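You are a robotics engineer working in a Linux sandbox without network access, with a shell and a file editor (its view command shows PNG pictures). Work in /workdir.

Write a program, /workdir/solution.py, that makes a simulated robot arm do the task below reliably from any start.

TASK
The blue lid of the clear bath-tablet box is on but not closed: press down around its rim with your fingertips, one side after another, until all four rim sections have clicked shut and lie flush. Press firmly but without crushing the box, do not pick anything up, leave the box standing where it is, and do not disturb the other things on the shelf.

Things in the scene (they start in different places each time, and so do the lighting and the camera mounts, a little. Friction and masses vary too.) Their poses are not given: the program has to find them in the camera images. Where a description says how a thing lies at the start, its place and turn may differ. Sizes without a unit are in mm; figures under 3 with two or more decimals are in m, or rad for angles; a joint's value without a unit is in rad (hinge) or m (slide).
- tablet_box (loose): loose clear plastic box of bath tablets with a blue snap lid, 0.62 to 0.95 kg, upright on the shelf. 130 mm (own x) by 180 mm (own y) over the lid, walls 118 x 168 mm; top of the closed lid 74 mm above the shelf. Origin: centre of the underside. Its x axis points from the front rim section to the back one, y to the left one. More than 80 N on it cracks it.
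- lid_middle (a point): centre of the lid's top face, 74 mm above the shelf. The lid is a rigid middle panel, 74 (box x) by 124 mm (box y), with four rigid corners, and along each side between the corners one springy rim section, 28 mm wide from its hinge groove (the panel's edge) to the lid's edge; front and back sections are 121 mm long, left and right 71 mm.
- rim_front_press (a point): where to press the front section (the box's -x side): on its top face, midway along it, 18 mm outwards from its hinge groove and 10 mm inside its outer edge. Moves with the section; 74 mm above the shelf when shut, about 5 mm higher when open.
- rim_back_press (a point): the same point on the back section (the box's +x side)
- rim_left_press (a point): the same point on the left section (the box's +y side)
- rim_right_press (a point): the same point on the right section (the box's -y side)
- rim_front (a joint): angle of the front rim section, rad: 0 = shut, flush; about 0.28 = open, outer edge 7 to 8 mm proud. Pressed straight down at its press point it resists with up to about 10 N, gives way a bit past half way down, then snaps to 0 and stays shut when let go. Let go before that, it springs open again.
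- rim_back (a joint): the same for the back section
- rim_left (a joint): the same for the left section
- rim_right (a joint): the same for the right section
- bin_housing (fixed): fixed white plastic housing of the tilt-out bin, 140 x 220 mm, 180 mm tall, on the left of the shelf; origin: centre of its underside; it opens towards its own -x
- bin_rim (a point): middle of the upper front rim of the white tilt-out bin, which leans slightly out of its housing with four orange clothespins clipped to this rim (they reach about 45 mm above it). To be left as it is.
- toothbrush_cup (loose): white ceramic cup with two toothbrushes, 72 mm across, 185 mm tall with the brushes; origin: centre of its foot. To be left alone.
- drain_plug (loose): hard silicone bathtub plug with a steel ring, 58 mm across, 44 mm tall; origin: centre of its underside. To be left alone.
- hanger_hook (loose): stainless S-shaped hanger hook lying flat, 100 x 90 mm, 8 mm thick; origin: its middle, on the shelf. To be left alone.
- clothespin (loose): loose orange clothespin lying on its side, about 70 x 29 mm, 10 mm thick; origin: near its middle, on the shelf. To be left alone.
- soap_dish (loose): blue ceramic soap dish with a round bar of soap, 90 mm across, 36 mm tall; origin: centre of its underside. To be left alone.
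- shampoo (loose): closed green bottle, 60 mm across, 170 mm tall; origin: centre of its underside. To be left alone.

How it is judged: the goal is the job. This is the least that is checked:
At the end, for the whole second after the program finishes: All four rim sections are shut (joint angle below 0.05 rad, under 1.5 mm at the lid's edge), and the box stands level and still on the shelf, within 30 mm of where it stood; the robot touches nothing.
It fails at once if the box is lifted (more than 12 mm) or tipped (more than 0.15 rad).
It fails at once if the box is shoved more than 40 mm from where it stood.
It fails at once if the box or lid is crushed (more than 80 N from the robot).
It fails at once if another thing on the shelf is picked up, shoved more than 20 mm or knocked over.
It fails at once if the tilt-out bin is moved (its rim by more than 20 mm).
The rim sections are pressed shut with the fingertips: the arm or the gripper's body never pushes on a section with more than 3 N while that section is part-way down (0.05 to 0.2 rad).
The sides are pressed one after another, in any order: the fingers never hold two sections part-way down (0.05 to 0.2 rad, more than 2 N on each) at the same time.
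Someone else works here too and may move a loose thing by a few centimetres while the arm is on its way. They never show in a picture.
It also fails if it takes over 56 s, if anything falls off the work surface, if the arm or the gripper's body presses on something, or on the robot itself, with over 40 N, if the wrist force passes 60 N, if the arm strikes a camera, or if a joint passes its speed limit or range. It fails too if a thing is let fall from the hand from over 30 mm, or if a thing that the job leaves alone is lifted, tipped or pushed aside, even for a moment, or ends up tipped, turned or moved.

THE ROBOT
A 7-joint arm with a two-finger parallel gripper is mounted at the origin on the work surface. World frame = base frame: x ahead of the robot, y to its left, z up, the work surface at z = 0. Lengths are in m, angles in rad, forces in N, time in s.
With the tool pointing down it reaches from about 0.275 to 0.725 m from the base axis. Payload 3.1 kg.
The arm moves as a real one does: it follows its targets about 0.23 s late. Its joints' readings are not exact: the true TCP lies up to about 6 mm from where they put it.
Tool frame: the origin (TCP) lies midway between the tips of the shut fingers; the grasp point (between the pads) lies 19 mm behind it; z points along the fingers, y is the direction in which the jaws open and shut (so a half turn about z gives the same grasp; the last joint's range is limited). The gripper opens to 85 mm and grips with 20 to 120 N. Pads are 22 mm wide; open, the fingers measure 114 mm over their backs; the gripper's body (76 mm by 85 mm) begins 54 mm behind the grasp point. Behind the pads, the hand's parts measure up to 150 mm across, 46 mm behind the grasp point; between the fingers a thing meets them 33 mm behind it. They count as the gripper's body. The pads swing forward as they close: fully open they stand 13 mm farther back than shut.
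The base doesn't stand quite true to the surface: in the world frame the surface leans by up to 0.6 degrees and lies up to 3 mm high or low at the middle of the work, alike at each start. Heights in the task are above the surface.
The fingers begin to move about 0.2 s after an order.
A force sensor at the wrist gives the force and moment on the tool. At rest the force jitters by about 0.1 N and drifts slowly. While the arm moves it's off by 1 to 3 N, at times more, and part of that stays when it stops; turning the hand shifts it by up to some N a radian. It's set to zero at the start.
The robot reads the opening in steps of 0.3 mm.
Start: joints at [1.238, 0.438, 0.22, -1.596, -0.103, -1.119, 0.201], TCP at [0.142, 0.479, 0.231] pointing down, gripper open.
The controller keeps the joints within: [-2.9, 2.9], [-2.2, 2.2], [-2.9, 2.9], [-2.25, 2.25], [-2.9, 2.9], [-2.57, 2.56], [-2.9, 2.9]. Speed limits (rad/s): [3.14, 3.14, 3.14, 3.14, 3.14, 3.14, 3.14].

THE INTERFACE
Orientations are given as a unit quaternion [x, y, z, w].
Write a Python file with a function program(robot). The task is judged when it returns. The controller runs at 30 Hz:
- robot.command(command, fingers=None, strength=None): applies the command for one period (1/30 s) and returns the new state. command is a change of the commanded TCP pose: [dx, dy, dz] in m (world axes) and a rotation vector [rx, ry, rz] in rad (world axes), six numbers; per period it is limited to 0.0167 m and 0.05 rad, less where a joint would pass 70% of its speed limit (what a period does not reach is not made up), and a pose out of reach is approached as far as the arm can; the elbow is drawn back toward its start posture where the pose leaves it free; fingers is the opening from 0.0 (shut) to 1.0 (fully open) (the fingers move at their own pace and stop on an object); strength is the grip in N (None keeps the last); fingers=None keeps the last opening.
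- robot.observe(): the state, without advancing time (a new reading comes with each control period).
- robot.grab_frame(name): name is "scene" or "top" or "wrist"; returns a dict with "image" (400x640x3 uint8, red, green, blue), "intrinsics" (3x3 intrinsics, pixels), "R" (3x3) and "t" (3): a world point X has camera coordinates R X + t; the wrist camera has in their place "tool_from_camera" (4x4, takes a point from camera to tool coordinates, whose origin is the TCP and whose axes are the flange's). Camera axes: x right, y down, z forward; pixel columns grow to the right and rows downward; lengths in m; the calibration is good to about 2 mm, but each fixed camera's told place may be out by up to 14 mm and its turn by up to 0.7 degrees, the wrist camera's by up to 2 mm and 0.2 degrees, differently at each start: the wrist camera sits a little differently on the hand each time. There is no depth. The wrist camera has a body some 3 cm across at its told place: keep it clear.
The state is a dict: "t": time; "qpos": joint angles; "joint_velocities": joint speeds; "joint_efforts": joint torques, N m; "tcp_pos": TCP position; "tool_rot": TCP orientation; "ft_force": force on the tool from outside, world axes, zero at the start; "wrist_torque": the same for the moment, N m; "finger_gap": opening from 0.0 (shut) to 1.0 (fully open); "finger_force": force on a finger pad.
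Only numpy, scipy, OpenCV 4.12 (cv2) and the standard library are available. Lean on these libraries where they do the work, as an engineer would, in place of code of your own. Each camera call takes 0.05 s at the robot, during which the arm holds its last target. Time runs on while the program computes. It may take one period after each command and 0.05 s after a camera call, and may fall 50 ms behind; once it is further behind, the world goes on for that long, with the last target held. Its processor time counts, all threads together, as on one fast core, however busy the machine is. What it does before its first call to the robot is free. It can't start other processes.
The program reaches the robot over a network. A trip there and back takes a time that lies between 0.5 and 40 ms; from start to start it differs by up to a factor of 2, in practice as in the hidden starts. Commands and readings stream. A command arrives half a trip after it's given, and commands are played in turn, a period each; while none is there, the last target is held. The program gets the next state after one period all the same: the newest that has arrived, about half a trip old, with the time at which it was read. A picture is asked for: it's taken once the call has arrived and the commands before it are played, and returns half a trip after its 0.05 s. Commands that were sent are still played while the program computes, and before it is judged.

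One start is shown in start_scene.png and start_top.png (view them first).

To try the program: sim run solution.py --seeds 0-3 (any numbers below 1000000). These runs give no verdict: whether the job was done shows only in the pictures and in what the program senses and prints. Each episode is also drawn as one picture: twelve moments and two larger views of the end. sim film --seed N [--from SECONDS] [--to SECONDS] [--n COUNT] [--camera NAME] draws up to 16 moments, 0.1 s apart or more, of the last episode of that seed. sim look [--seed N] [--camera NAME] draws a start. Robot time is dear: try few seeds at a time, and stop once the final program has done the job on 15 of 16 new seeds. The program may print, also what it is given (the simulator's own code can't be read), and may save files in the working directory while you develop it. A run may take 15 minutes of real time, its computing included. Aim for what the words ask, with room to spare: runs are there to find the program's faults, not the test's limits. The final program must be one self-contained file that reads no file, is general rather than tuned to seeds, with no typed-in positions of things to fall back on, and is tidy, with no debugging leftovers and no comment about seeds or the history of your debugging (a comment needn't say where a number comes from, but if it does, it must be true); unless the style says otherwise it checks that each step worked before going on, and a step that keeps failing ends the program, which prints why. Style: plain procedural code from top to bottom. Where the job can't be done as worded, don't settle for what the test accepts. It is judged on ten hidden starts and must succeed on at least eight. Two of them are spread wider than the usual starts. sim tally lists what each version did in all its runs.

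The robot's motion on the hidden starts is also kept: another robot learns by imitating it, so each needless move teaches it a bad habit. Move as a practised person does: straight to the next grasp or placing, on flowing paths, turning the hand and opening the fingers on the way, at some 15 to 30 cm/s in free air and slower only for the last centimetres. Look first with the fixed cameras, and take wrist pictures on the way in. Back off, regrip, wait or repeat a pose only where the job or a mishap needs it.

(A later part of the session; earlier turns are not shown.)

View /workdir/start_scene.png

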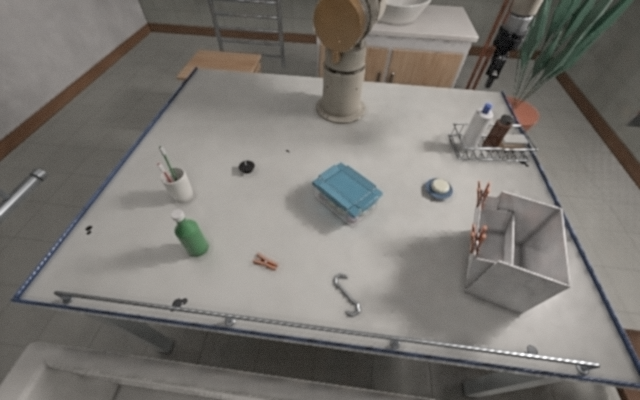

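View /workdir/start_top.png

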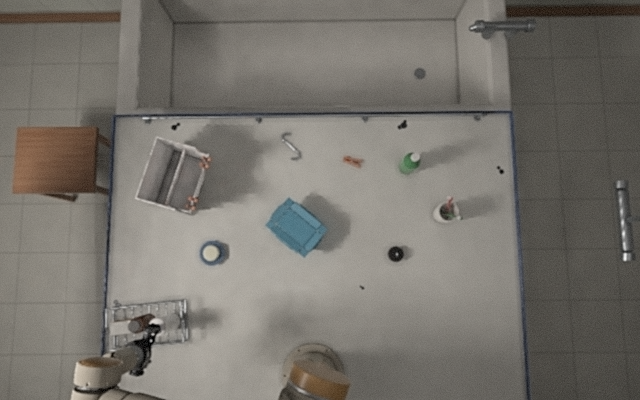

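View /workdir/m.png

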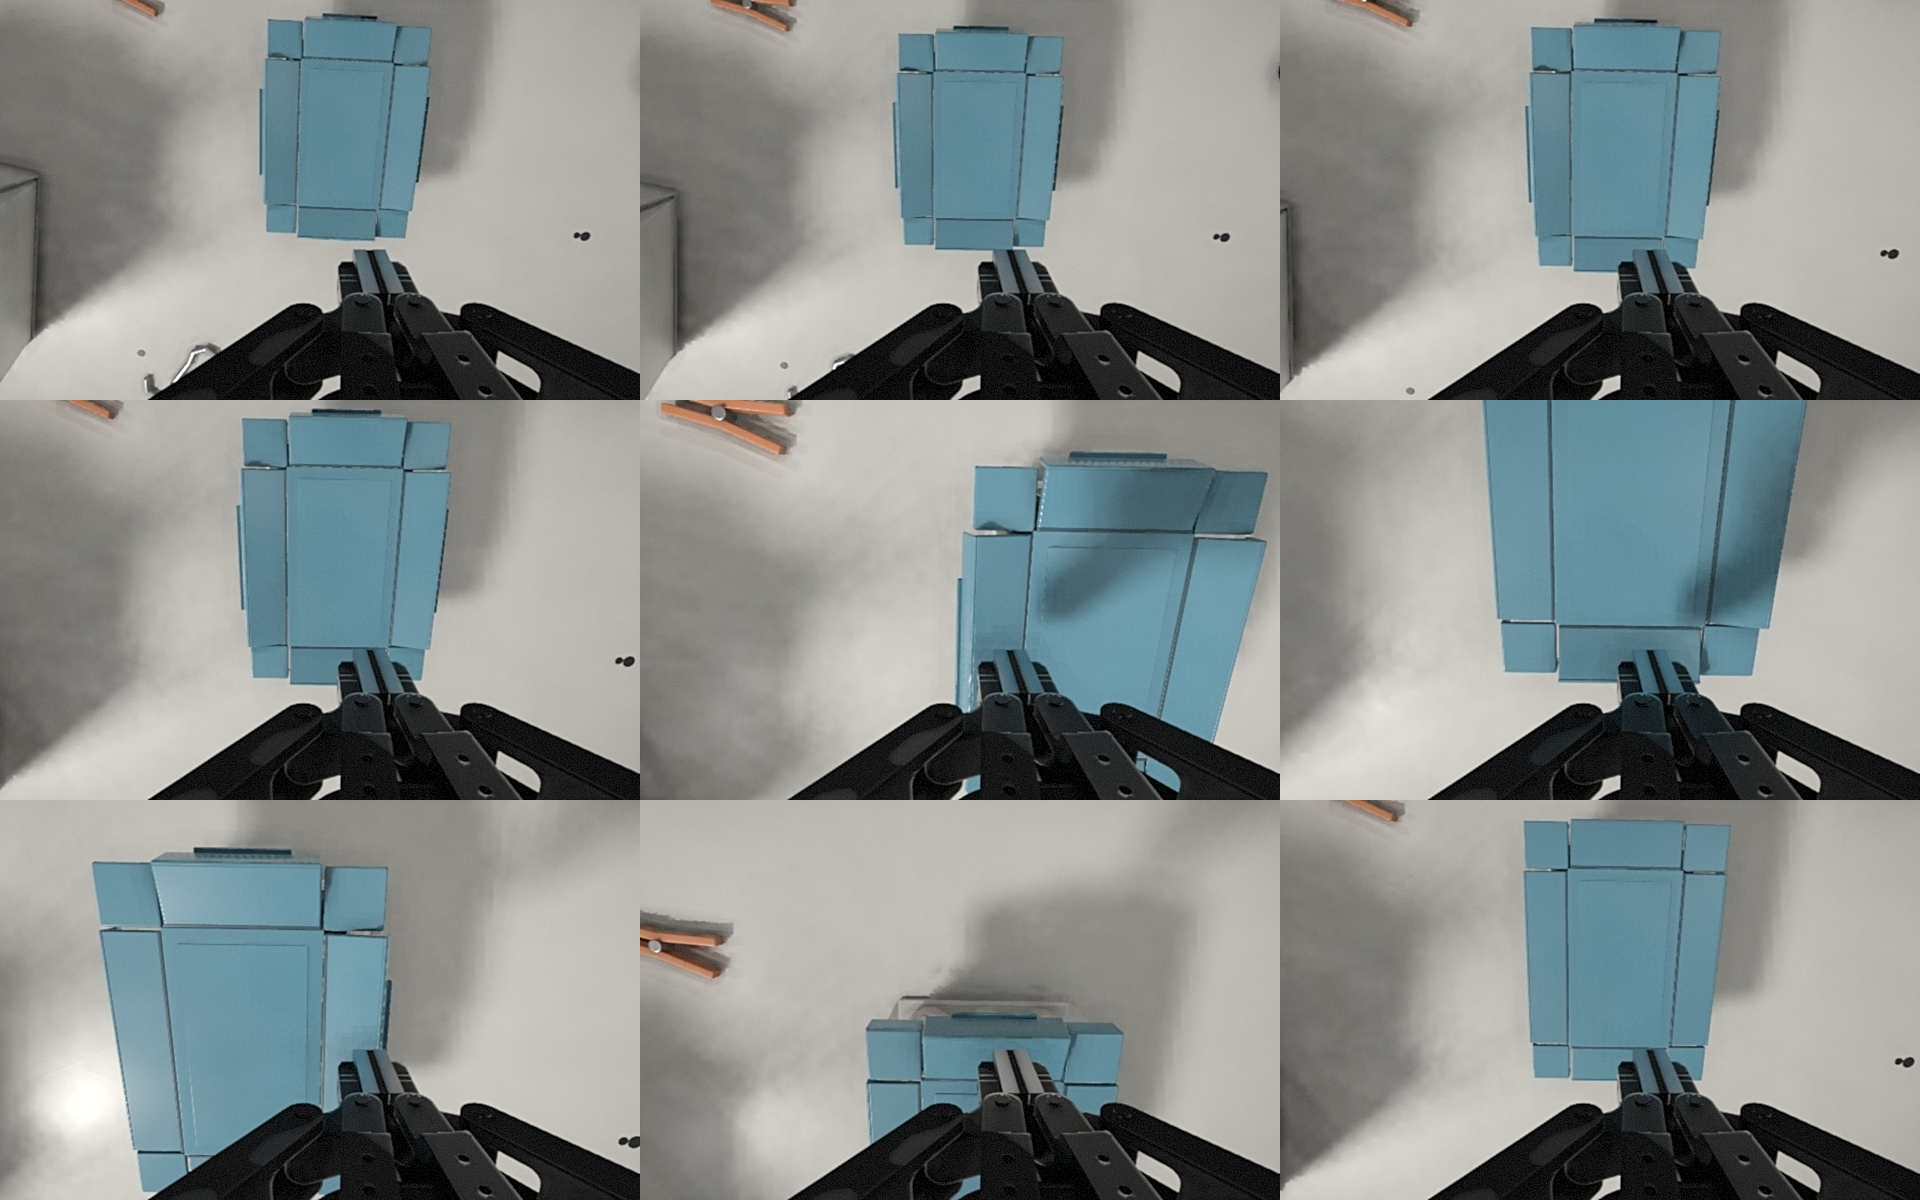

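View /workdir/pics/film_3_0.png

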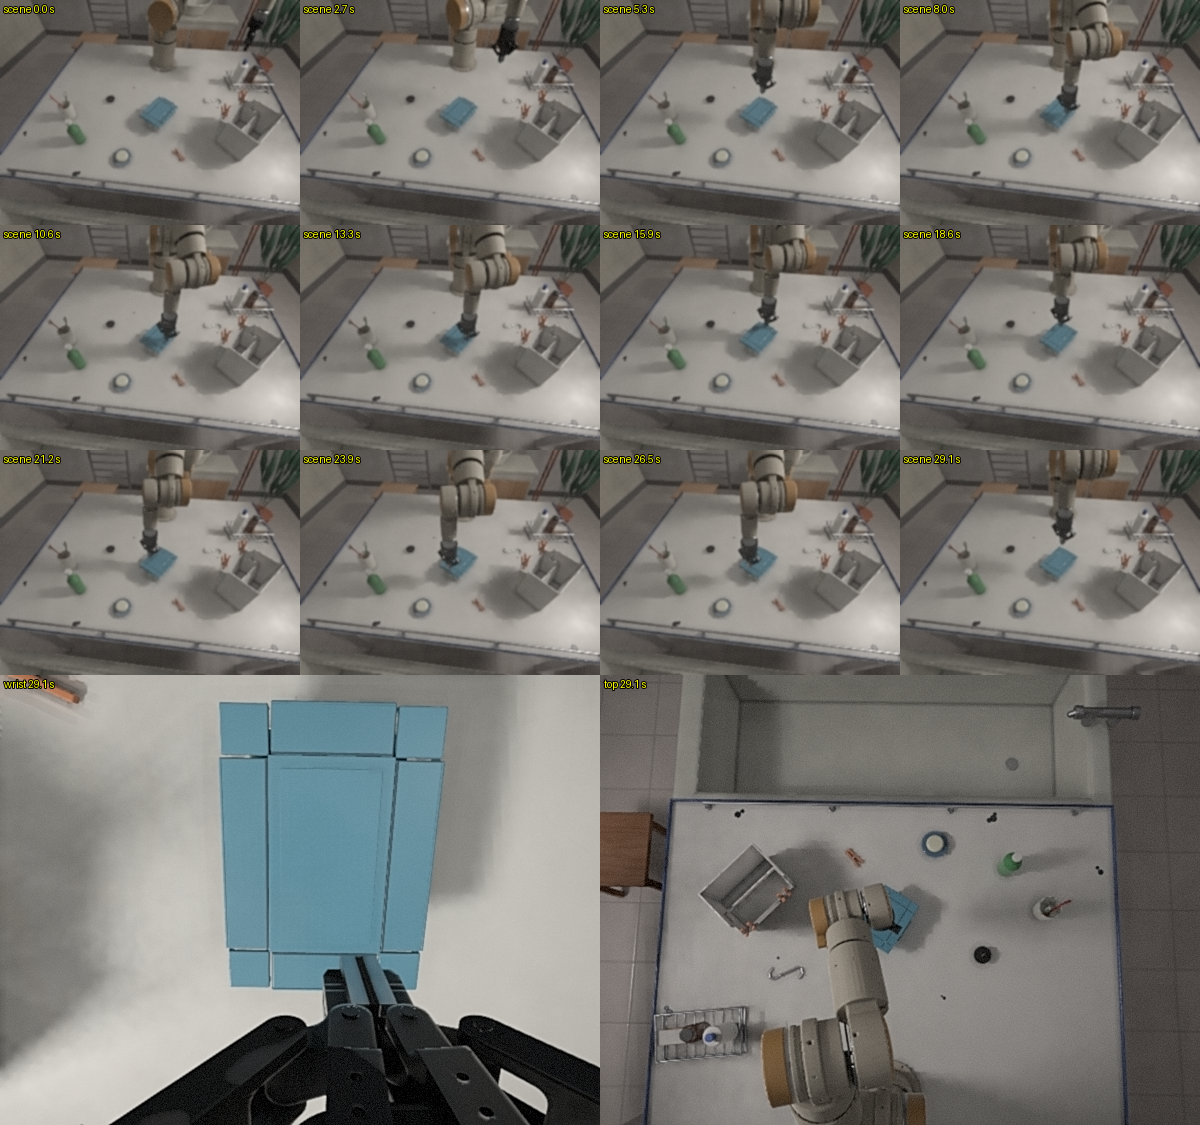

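```bash
cd /workdir; cat > solution.py <<'E'
"""Press the four rim sections of the tablet box's lid shut, one after another.

The top camera finds the lid, the wrist camera refines its pose on the way in, the
wrist force tells when a section has clicked and lies flush, and a last wrist picture
confirms it.  A hand pose is [x, y, z, heading] with the tool pointing down; a lid pose
is [x, y, z, yaw] of the middle of its top face.
"""
import cv2
import numpy as np
from scipy.interpolate import BPoly
from scipy.optimize import least_squares
from scipy.spatial.transform import Rotation

DT = 1 / 30
UP = np.array([0.0, 0.0, 1.0, 0.0])

# The lid.  It looks the same after a half turn, so sections go by number:
# section k lies k quarter turns from the lid's x axis.
LID_HEIGHT = 0.074
LID_HALF = np.array([0.065, 0.090])
PANEL_HALF = np.array([0.037, 0.062])
PRESS_FROM_GROOVE = 0.017
OPEN_BULGE = 0.0018         # an open section stands out of the lid's outline by more

# The hand seen from above, as discs (tool x, tool y, radius): body, knuckles, camera.
HAND_DISCS = np.array([[0, 0, 0.043], [0, 0.048, 0.02], [0, -0.048, 0.02], [0.073, -0.022, 0.02]])
BOTTLE_RADIUS = 0.03
AMPLE_CLEARANCE = 0.07
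MAX_WRIST_TURN = 2.2

# Heights of the fingertips above the lid.
VIEW_HEIGHT = 0.13
CHECK_HEIGHT = 0.05
PRESS_HEIGHT = 0.012
MISS_DEPTH = 0.008

PRESS_SPEED = 0.014
SEAT_SPEED = 0.004
CLICK_FORCE = 3.5           # an open section resists with more than this before it gives
SEAT_FORCE = 4.0            # felt again after the click: the section lies flush
SOLID_FORCE = 18.0          # more than an open section bears
MAX_ROUNDS = 3


# ---------------------------------------------------------------- geometry

def direction(angle):
    return np.array([np.cos(angle), np.sin(angle)])


def turned(points, angle):
    c, s = direction(angle)
    return points @ np.array([[c, s], [-s, c]])


def wrapped(angle, period=2 * np.pi):
    return (angle + period / 2) % period - period / 2


def hand_pose(state):
    x_axis = Rotation.from_quat(state["tool_rot"]).apply([1, 0, 0])
    return np.r_[state["tcp_pos"], np.arctan2(x_axis[1], x_axis[0])]


def press_point(lid, section):
    reach = PANEL_HALF[section % 2] + PRESS_FROM_GROOVE
    return lid[:2] + reach * direction(lid[3] + section * np.pi / 2)


def above_section(lid, section, height, heading):
    return np.r_[press_point(lid, section), lid[2] + height, heading]


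def view_pose(lid, heading):
    """The hand pose from which the wrist camera sees the whole lid."""
    return np.r_[lid[:2] - 0.035 * direction(heading), lid[2] + VIEW_HEIGHT, heading]


def choose_heading(lid, bottle, present):
    """Square to the lid, clear of the bottle, and otherwise with the least turning."""
    azimuth = np.arctan2(lid[1], lid[0])
    points = np.array([press_point(lid, k) for k in range(4)])
    scored = []
    for k in range(4):
        turn = wrapped(lid[3] + k * np.pi / 2 - azimuth)
        if abs(turn) > MAX_WRIST_TURN:
            continue
        heading = azimuth + turn
        clearance = AMPLE_CLEARANCE
        if bottle is not None:
            discs = points[:, None] + turned(HAND_DISCS[:, :2] * [1, -1], heading)
            gaps = np.linalg.norm(discs - bottle, axis=2) - HAND_DISCS[:, 2] - BOTTLE_RADIUS
            clearance = min(clearance, gaps.min())
        scored.append((clearance - 0.005 * abs(heading - present), heading))
    return max(scored)[1]


# ---------------------------------------------------------------- vision

def rays(pixels, intrinsics, world_from_camera):
    return np.c_[pixels, np.ones(len(pixels))] @ (world_from_camera @ np.linalg.inv(intrinsics)).T


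def on_level(origin, directions, height):
    return origin[:2] + directions[:, :2] * (height - origin[2]) / directions[:, 2:]


def balanced_hsv(image):
    """HSV of the picture, with the light's tint taken out: most of what is seen is grey."""
    sample = image[::8, ::8].reshape(-1, 3) + 1.0
    tint = np.median(sample / sample.mean(axis=1, keepdims=True), axis=0)
    return cv2.cvtColor(cv2.transform(cv2.GaussianBlur(image, (3, 3), 0), np.diag(1 / tint)),
                        cv2.COLOR_RGB2HSV)


def outlines(mask):
    return [c[:, 0] for c in cv2.findContours(mask, cv2.RETR_EXTERNAL, cv2.CHAIN_APPROX_NONE)[0]]


def lid_mask(hsv):
    mask = cv2.inRange(hsv, (88, 45, 35), (103, 255, 255))
    mask = cv2.morphologyEx(mask, cv2.MORPH_CLOSE, np.ones((3, 3), np.uint8))
    return cv2.morphologyEx(mask, cv2.MORPH_OPEN, np.ones((5, 5), np.uint8))


def in_lid_frame(lid, origin, directions):
    return turned(on_level(origin, directions, lid[2]) - lid[:2], -lid[3])


def outside_lid(points):
    """How far points, given in the lid's frame, lie outside its edge."""
    return (np.abs(points) - LID_HALF).max(axis=1)


def fit_outline(guess, origin, directions, scale):
    """The lid pose near the guess, at the same height, whose edge the rays best meet."""
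    def pose(p):
        return np.r_[p[:2], guess[2], p[2]]
    fit = least_squares(lambda p: outside_lid(in_lid_frame(pose(p), origin, directions)),
                        guess[[0, 1, 3]], loss="cauchy", f_scale=scale, x_scale=[1, 1, 10], max_nfev=15)
    return pose(fit.x)


def survey(robot):
    """The lid's pose and the shampoo bottle's place from the top camera; None where not seen."""
    frame = robot.grab_frame("top")
    origin = -frame["R"].T @ frame["t"]
    hsv = balanced_hsv(frame["image"])

    def shapes(mask):
        for outline in outlines(mask):
            directions = rays(outline, frame["intrinsics"], frame["R"].T)
            points = on_level(origin, directions, LID_HEIGHT).astype(np.float32)
            yield cv2.contourArea(points), points, directions

    lid, best = None, 0.6
    for area, points, directions in shapes(lid_mask(hsv)):
        if not 0.6 < area / (4 * LID_HALF.prod()) < 1.7:
            continue
        for yaw in np.arange(4) * np.pi / 4:
            pose = fit_outline(np.r_[points.mean(axis=0), LID_HEIGHT, yaw], origin, directions, 0.004)
            share = np.mean(np.abs(outside_lid(in_lid_frame(pose, origin, directions))) < 0.006)
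            if share > best:
                lid, best = pose, share
    if lid is None:
        return None, None

    green = [(area, points.mean(axis=0))
             for area, points, _ in shapes(cv2.inRange(hsv, (45, 60, 25), (80, 255, 255))) if area > 0.001]
    places = [place for _, place in green]
    return lid, min(places, key=lambda p: np.linalg.norm(p - lid[:2]), default=None)


def hidden_by_hand(frame):
    """Mask of the wrist picture's border and of the part that the shut hand covers."""
    def pixels(tool_points):
        mount = frame["tool_from_camera"]
        p = (np.array(tool_points) - mount[:3, 3]) @ mount[:3, :3] @ frame["intrinsics"].T
        return np.int32(p[:, :2] / p[:, 2:])

    mask = np.full(frame["image"].shape[:2], 255, np.uint8)
    mask[4:pixels([[0.018, 0, -0.045]])[0, 1], 4:-4] = 0
    fingers = [[x, y, z] for x in (-0.015, 0.015) for y in (-0.019, 0.019) for z in (0.002, -0.045)]
    return cv2.fillConvexPoly(mask, cv2.convexHull(pixels(fingers)), 255)


def look(robot, guess):
    """Measure the lid with the wrist camera.

    Returns its pose and how far each section stands out of the lid's outline (nan where
    that is hidden), or None twice if the picture does not show the lid well enough.
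    """
    before = robot.observe()
    frame = robot.grab_frame("wrist")
    after = robot.observe()
    tool = Rotation.from_quat([before["tool_rot"], after["tool_rot"]]).mean().as_matrix()
    mount = frame["tool_from_camera"]
    origin = (before["tcp_pos"] + after["tcp_pos"]) / 2 + tool @ mount[:3, 3]

    hidden = hidden_by_hand(frame)
    pieces = [o for o in outlines(lid_mask(balanced_hsv(frame["image"]))) if cv2.contourArea(o) > 5000]
    if not pieces:
        return None, None
    outline = max(pieces, key=cv2.contourArea)
    outline = outline[hidden[outline[:, 1], outline[:, 0]] == 0][::2]
    if len(outline) < 100:
        return None, None
    directions = rays(outline, frame["intrinsics"], tool @ mount[:3, :3])
    lid = fit_outline(guess, origin, directions[::3], 0.015)
    lid = fit_outline(lid, origin, directions[::3], 0.003)

    # The corners are rigid, so they alone give the exact pose, height included.
    for _ in range(2):
        points = in_lid_frame(lid, origin, directions)
        corners = directions[(np.abs(points) > PANEL_HALF + 0.005).all(axis=1)
                             & (np.abs(outside_lid(points)) < 0.005)]
        if len(corners) < 30:
            return None, None
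        lid = least_squares(
            lambda p, start: np.r_[outside_lid(in_lid_frame(p, origin, corners)), 0.1 * (p - start)[:3]],
            lid, args=(lid,), loss="cauchy", f_scale=0.0007, x_scale=[1, 1, 3, 10], max_nfev=15).x

    points = in_lid_frame(lid, origin, directions)
    if np.mean(np.abs(outside_lid(points)) < 0.008) < 0.6 or abs(lid[2] - LID_HEIGHT) > 0.02:
        return None, None
    bulges = np.full(4, np.nan)
    for k in range(4):
        across, along = turned(points, -k * np.pi / 2).T
        out = across - LID_HALF[k % 2]
        on_section = (np.abs(along) < PANEL_HALF[1 - k % 2] - 0.005) & (np.abs(out) < 0.012)
        if on_section.sum() >= 8:
            bulges[k] = np.percentile(out[on_section], 70)
    return lid, bulges


# ---------------------------------------------------------------- motion
# `arm` holds the commanded hand pose and its velocity.

def step(robot, arm, pose):
    change = pose - arm["pose"]
    arm["pose"], arm["velocity"] = pose, change / DT
    return robot.command([*change[:3], 0.0, 0.0, change[3]], fingers=0.0)


def follow(robot, arm, controls, periods):
    """Command the Bezier curve with these control poses."""
    curve = BPoly(np.array(controls)[:, None], [0, periods])
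    for pose in curve(np.arange(1, periods + 1)):
        step(robot, arm, pose)


def glide(robot, arm, goal, end_velocity, seconds):
    """Go to the goal, blending the present velocity into the one wanted there."""
    periods = int(np.ceil(seconds / DT))
    lead = periods * DT / 3
    start = arm["pose"]
    follow(robot, arm, [start, start + arm["velocity"] * lead, goal - end_velocity * lead, goal], periods)


def lift_over(robot, arm, goal, end_velocity, rise, seconds):
    """Leave the lid straight upwards and curve over to the goal."""
    periods = int(np.ceil(seconds / DT))
    lead = periods * DT / 5
    start = arm["pose"]
    crest = goal - 2 * end_velocity * lead
    crest[2] = max(crest[2], start[2] + rise)
    follow(robot, arm, [start, start, start + rise * UP, crest, goal - end_velocity * lead, goal], periods)


def come_to_rest(robot, arm):
    for _ in range(20):
        if np.abs(step(robot, arm, arm["pose"])["joint_velocities"]).max() < 0.05:
            break


def press(robot, arm, level):
    """Press straight down on a section whose flush height should be `level`.

    Returns the height at which the fingertips were stopped, or None if nothing stopped them.
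    """
    state = robot.observe()
    in_air = [state["ft_force"][2]]
    peak, clicked = 0.0, False
    while state["tcp_pos"][2] > level - MISS_DEPTH and arm["pose"][2] > level - 2 * MISS_DEPTH:
        speed = SEAT_SPEED if clicked or arm["pose"][2] < level + 0.001 else PRESS_SPEED
        state = step(robot, arm, arm["pose"] - speed * DT * UP)
        if state["tcp_pos"][2] > level + PRESS_HEIGHT:
            in_air.append(state["ft_force"][2])
        force = state["ft_force"][2] - np.median(in_air[-5:])
        if force > (SEAT_FORCE if clicked else SOLID_FORCE):
            return state["tcp_pos"][2]
        peak = max(peak, force)
        clicked = clicked or (peak > CLICK_FORCE and force < 0.3 * peak)
    return None


# ---------------------------------------------------------------- the job

def program(robot):
    start = hand_pose(robot.observe())
    arm = {"pose": start, "velocity": np.zeros(4)}

    # Find the lid and plan the way round it, from the section behind the fingertips.
    for _ in range(3):
        lid, bottle = survey(robot)
        if lid is not None:
            break
    else:
        print("Stopping: the top camera does not show the blue lid.")
        return
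    heading = choose_heading(lid, bottle, start[3])
    first = int(round((heading + np.pi - lid[3]) / (np.pi / 2)))
    sections = [(first + k) % 4 for k in range(4)]

    # Swing over to the box, shutting the fingers, and look at the lid in passing.
    view = view_pose(lid, heading)
    back = start[:2] - view[:2]
    view[:2] += 0.025 * back / np.linalg.norm(back)
    onward = above_section(lid, sections[0], CHECK_HEIGHT, heading) - view
    seconds = max(np.linalg.norm(back) / 0.22, abs(heading - start[3]) / 0.7)
    glide(robot, arm, view, 0.09 * onward / np.linalg.norm(onward), seconds)
    seen, _ = look(robot, lid)

    for attempt in range(MAX_ROUNDS):
        if seen is None:
            print("Stopping: the wrist camera does not show the lid.")
            return
        lid = seen

        # Come down over the first section; look again in case the box has been moved.
        goal = above_section(lid, sections[0], CHECK_HEIGHT, heading)
        glide(robot, arm, goal, -0.08 * UP, np.linalg.norm((goal - arm["pose"])[:3]) / 0.12)
        seen, _ = look(robot, lid)
        if seen is not None:
            lid = seen
        goal = above_section(lid, sections[0], PRESS_HEIGHT, heading)
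        glide(robot, arm, goal, -PRESS_SPEED * UP, np.linalg.norm((goal - arm["pose"])[:3]) / 0.06)

        # Press the sections in turn, hopping from each to the next.
        level = lid[2]
        for section in sections:
            if section != sections[0]:
                goal = np.r_[press_point(lid, section), level + PRESS_HEIGHT, heading]
                lift_over(robot, arm, goal, -PRESS_SPEED * UP, 0.04, 0.95)
            stop = press(robot, arm, level)
            if stop is None or abs(stop - level) > 0.005:
                print(f"Section {section} did not come to rest at the lid's height; looking again.")
                break
            level = stop

        # Withdraw to where the whole lid is in view and check that it lies flush.
        lift_over(robot, arm, view_pose(lid, heading), np.zeros(4), 0.06, 1.2)
        come_to_rest(robot, arm)
        seen, bulges = look(robot, lid)
        if seen is not None:
            sections = [(first + k) % 4 for k in range(4) if not bulges[(first + k) % 4] < OPEN_BULGE]
            if not sections:
                print("All four rim sections are shut.")
                return
    print(f"Stopping: sections {sections} are still not shut after {MAX_ROUNDS} rounds.")
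E
cat > an2.py <<'E'
import cv2,numpy as np,pickle,time,glob,solution as S
np.set_printoptions(precision=4,suppress=True,linewidth=160)
class R:
    def __init__(s,f,st=()): s.f=f;s.st=list(st)
    def grab_frame(s,n): return s.f
    def observe(s): return s.st.pop(0)
if __name__=='__main__':
  log,fr=pickle.load(open('d/ex.pkl','rb'))
  t=time.time();lid,b=S.survey(R(fr[0][2]));print(lid,b,time.time()-t)
  ims=[]
  for f in fr[1:]:
    t=time.time();r=S.look(R(f[2],[f[3],f[1]]),lid);print(r[0],None if r[1] is None else r[1]*1e3,'%.3f'%(time.time()-t))
    im=f[2]['image'][...,::-1].copy();im[S.hidden_by_hand(f[2])>0,1]=120
    for o in S.outlines(S.lid_mask(S.balanced_hsv(f[2]['image']))): im[o[:,1],o[:,0]]=(0,0,255)
    ims.append(im)
  cv2.imwrite('m.png',np.vstack([np.hstack(ims[i:i+3]) for i in (0,3,6)]))
  top=fr[0][2]
  for i in range(1,37):
    lid,b=S.survey(R(dict(top,image=cv2.imread('pics/look_%d.png'%i)[...,::-1].copy())))
    print(i+1,lid,b, None if b is None else round(np.linalg.norm(b-lid[:2]),3), round(max(np.linalg.norm(S.press_point(lid,k)) for k in range(4)),3), round(S.choose_heading(lid,b,1.28),2))
E
python3 an2.py
```

View /workdir/m.png

```text
[0.5469 0.0064 0.074  1.0015] [ 0.7261 -0.3854] 0.04711174964904785
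[0.5442 0.0113 0.0679 1.0123] [6.4921 4.6653 5.1278 6.0536] 0.018
[0.5427 0.0129 0.0682 1.0209] [6.4095 4.7064 5.0025 6.4675] 0.014
[0.5426 0.0129 0.0679 1.0209] [6.2556 4.9771 4.6812 6.0436] 0.013
[0.5427 0.013  0.0694 1.0201] [6.1661    nan 4.621  6.0651] 0.012
[0.5424 0.0136 0.0713 1.0179] [6.8476    nan 7.49   6.8155] 0.015
[0.5422 0.0134 0.0692 1.0158] [2.4446    nan 5.1604    nan] 0.010
[0.5429 0.0139 0.0714 1.0208] [1.3943    nan 5.3928 6.6175] 0.011
[0.5455 0.0108 0.0707 1.026 ] [   nan    nan    nan 5.2204] 0.011
[0.5431 0.013  0.0695 1.0207] [1.8274 2.1172 1.5988 1.8781] 0.010
2 [ 0.5123 -0.1009  0.074   0.866 ] [ 0.6975 -0.4153] 0.365 0.592 0.87
3 [ 0.6386 -0.1877  0.074   2.1708] [ 0.7441 -0.319 ] 0.168 0.718 0.6
4 [0.5064 0.0897 0.074  2.1369] [ 0.7385 -0.3491] 0.496 0.588 0.57
5 [0.5909 0.0528 0.074  1.2454] [ 0.741  -0.3419] 0.422 0.666 1.25
6 [0.6285 0.035  0.074  0.3748] [ 0.6346 -0.3116] 0.347 0.681 1.95
7 [ 0.4697  0.0563  0.074  -0.2469] [ 0.7301 -0.38  ] 0.508 0.524 1.32
8 [ 0.5374  0.0262  0.074  -0.0869] [ 0.6908 -0.3492] 0.406 0.592 1.48
9 [ 0.6003 -0.0703  0.074   2.0509] [ 0.7036 -0.3512] 0.299 0.671 2.05
10 [ 0.5857 -0.1433  0.074   0.0483] [ 0.7126 -0.3663] 0.257 0.655 1.62
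11 [ 0.6464 -0.0027  0.074   1.647 ] [ 0.6886 -0.3231] 0.323 0.725 1.65
12 [0.6082 0.0928 0.074  0.958 ] [ 0.7149 -0.3455] 0.451 0.674 0.96
13 [0.5099 0.0669 0.074  1.3569] None None 0.589 1.36
14 [ 0.5192 -0.045   0.074   1.6656] [ 0.6617 -0.3248] 0.314 0.599 1.67
15 [ 0.5271 -0.0709  0.074   0.9972] None None 0.604 1.0
16 [ 0.5583 -0.006   0.074   1.8394] [ 0.7003 -0.3965] 0.415 0.635 1.84
17 [ 0.5065 -0.1463  0.074   0.449 ] [ 0.7229 -0.3855] 0.323 0.583 0.45
18 [ 0.6122 -0.0455  0.074   0.8245] [ 0.7448 -0.3376] 0.321 0.677 0.82
19 [0.4362 0.157  0.074  0.5614] [ 0.6557 -0.3237] 0.528 0.516 0.56
20 [ 0.65   -0.0875  0.074  -0.3722] None None 0.708 1.2
21 [ 0.6205 -0.0182  0.074   1.454 ] None None 0.699 1.45
Traceback (most recent call last):
  File "/workdir/an2.py", line 20, in <module>
    print(i+1,lid,b, None if b is None else round(np.linalg.norm(b-lid[:2]),3), round(max(np.linalg.norm(S.press_point(lid,k)) for k in range(4)),3), round(S.choose_heading(lid,b,1.28),2))
                                                                                      ~~~^^^^^^^^^^^^^^^^^^^^^^^^^^^^^^^^^^^^^^^^^^^^^^^^^^^^^^^^
  File "/workdir/an2.py", line 20, in <genexpr>
    print(i+1,lid,b, None if b is None else round(np.linalg.norm(b-lid[:2]),3), round(max(np.linalg.norm(S.press_point(lid,k)) for k in range(4)),3), round(S.choose_heading(lid,b,1.28),2))
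                                                                                                         ~~~~~~~~~~~~~^^^^^^^
  File "/workdir/solution.py", line 67, in press_point
    return lid[:2] + reach * direction(lid[3] + section * np.pi / 2)
           ~~~^^^^
TypeError: 'NoneType' object is not subscriptable
```

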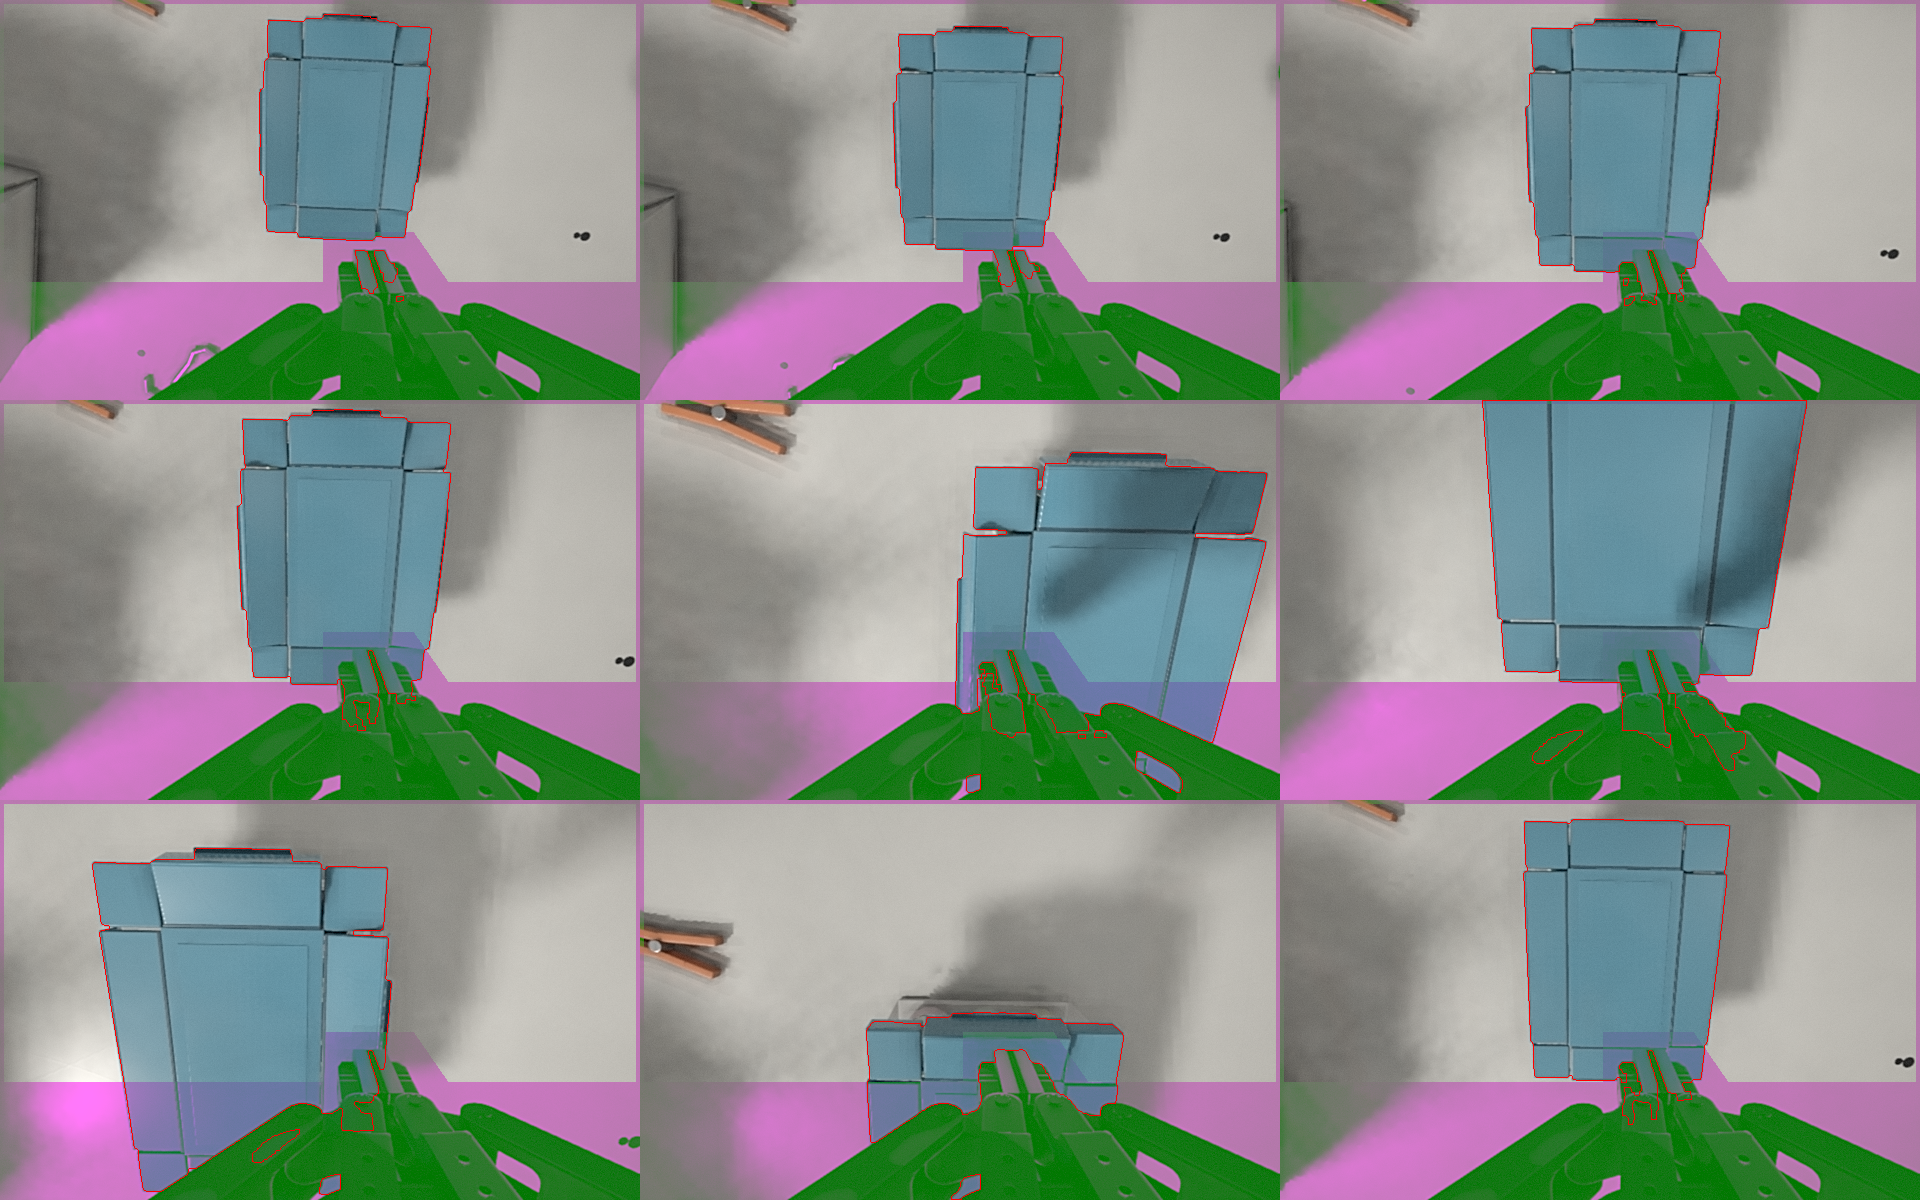

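```bash
cd /workdir; cat > an3.py <<'E'
import cv2,numpy as np,solution as S
ims=[]
for s in (22,11,13,15,20,21,23,27,19,30,25,3):
    im=cv2.imread('pics/look_%d.png'%(s-1));h=S.balanced_hsv(im[...,::-1].copy())
    for o in S.outlines(S.lid_mask(h)): im[o[:,1],o[:,0]]=(0,0,255)
    for o in S.outlines(cv2.inRange(h,(45,60,25),(80,255,255))): im[o[:,1],o[:,0]]=(255,0,255)
    ims.append(cv2.resize(im[120:280,230:450],None,fx=2.3,fy=2.3,interpolation=0))
    for nm,lo,hi in (('blue',(85,30,20),(125,255,255)),('green',(40,25,20),(84,255,255))):
      m=cv2.morphologyEx(cv2.inRange(h,lo,hi),cv2.MORPH_OPEN,np.ones((3,3)));m[:125]=0;m[290:]=0;m[:,:130]=0;m[:,500:]=0
      n,l,st,ce=cv2.connectedComponentsWithStats(m)
      for k in range(1,n):
        if st[k,4]>60: print(s,nm,st[k],np.percentile(h[l==k],[5,50,95],axis=0).T.round().tolist())
cv2.imwrite('m.png',np.vstack([np.hstack(ims[i:i+4]) for i in (0,4,8)]))
E
python3 an3.py
```

View /workdir/m.png

```text
22 blue [ 280  137   75   71 2597] [[100.0, 100.0, 105.0], [35.0, 106.0, 116.0], [78.0, 113.0, 131.0]]
22 green [406 163  23  22 325] [[67.0, 68.0, 73.0], [28.0, 66.0, 102.0], [81.0, 108.0, 121.0]]
11 blue [ 270  142   60   76 2393] [[99.0, 100.0, 105.0], [37.0, 97.0, 113.0], [85.0, 118.0, 138.0]]
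11 green [390 169  19  19 241] [[62.0, 66.0, 68.0], [27.0, 53.0, 94.0], [67.0, 111.0, 136.0]]
13 blue [320 134  24  19 188] [[104.0, 108.0, 109.0], [31.0, 44.0, 58.0], [81.0, 98.0, 120.0]]
13 blue [ 264  200   49   58 2198] [[100.0, 100.0, 101.0], [40.0, 91.0, 98.0], [104.0, 124.0, 144.0]]
13 green [404 152  20  19 247] [[62.0, 66.0, 68.0], [27.0, 51.0, 82.0], [74.0, 105.0, 128.0]]
15 blue [319 155  24  18 188] [[101.0, 105.0, 107.0], [32.0, 42.0, 52.0], [79.0, 94.0, 118.0]]
15 blue [ 299  193   58   62 2214] [[99.0, 100.0, 101.0], [38.0, 86.0, 94.0], [101.0, 118.0, 140.0]]
15 green [386 161  17  18 205] [[65.0, 68.0, 72.0], [27.0, 44.0, 74.0], [70.0, 99.0, 128.0]]
20 blue [ 302  164   61   51 2129] [[99.0, 100.0, 101.0], [40.0, 109.0, 118.0], [96.0, 114.0, 126.0]]
20 green [398 180  19  19 249] [[64.0, 66.0, 68.0], [28.0, 52.0, 81.0], [87.0, 111.0, 127.0]]
21 blue [ 291  170   45   56 2176] [[100.0, 101.0, 101.0], [39.0, 89.0, 97.0], [113.0, 130.0, 147.0]]
21 blue [211 219  25  25 232] [[104.0, 107.0, 108.0], [31.0, 41.0, 50.0], [97.0, 113.0, 133.0]]
21 green [385 174  19  18 233] [[64.0, 68.0, 72.0], [26.0, 49.0, 81.0], [77.0, 106.0, 127.0]]
23 blue [258 145  25  23 211] [[101.0, 107.0, 109.0], [32.0, 50.0, 70.0], [44.0, 62.0, 78.0]]
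23 blue [ 267  166   57   61 2254] [[99.0, 99.0, 101.0], [40.0, 104.0, 116.0], [81.0, 111.0, 134.0]]
23 green [408 169  22  20 287] [[62.0, 65.0, 67.0], [26.0, 59.0, 100.0], [63.0, 93.0, 108.0]]
27 blue [277 139  24  22 214] [[103.0, 106.0, 108.0], [31.0, 49.0, 72.0], [51.0, 83.0, 111.0]]
27 blue [ 273  153   62   59 2155] [[99.0, 100.0, 101.0], [40.0, 103.0, 114.0], [99.0, 118.0, 133.0]]
27 green [396 173  20  19 244] [[63.0, 66.0, 67.0], [26.0, 54.0, 90.0], [72.0, 108.0, 126.0]]
19 blue [ 231  220   64   59 2295] [[100.0, 100.0, 103.0], [39.0, 94.0, 101.0], [90.0, 118.0, 129.0]]
19 blue [202 244  24  26 248] [[103.0, 107.0, 109.0], [31.0, 45.0, 57.0], [76.0, 100.0, 123.0]]
19 green [390 178  19  19 234] [[65.0, 67.0, 70.0], [28.0, 56.0, 95.0], [66.0, 95.0, 115.0]]
30 blue [ 313  161   60   52 2203] [[99.0, 100.0, 101.0], [40.0, 101.0, 112.0], [82.0, 106.0, 118.0]]
30 blue [223 233  14  23 107] [[101.0, 106.0, 109.0], [31.0, 40.0, 49.0], [47.0, 54.0, 63.0]]
30 green [412 159  20  20 257] [[63.0, 66.0, 69.0], [27.0, 54.0, 104.0], [50.0, 80.0, 109.0]]
25 blue [273 132  25  25 243] [[106.0, 108.0, 110.0], [31.0, 41.0, 54.0], [82.0, 109.0, 142.0]]
25 blue [ 346  189   61   48 2301] [[101.0, 101.0, 104.0], [36.0, 95.0, 100.0], [104.0, 128.0, 142.0]]
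25 green [403 162  19  19 242] [[68.0, 71.0, 77.0], [26.0, 47.0, 79.0], [76.0, 110.0, 138.0]]
3 blue [ 332  162   59   61 2210] [[99.0, 100.0, 101.0], [40.0, 110.0, 115.0], [97.0, 115.0, 130.0]]
3 blue [394 225  25  24 236] [[102.0, 105.0, 108.0], [32.0, 46.0, 57.0], [51.0, 81.0, 106.0]]
3 green [387 152  22  22 316] [[64.0, 67.0, 70.0], [27.0, 62.0, 103.0], [74.0, 107.0, 137.0]]
3 green [443 189  14   8  74] [[42.0, 57.0, 63.0], [27.0, 36.0, 49.0], [47.0, 74.0, 94.0]]
```

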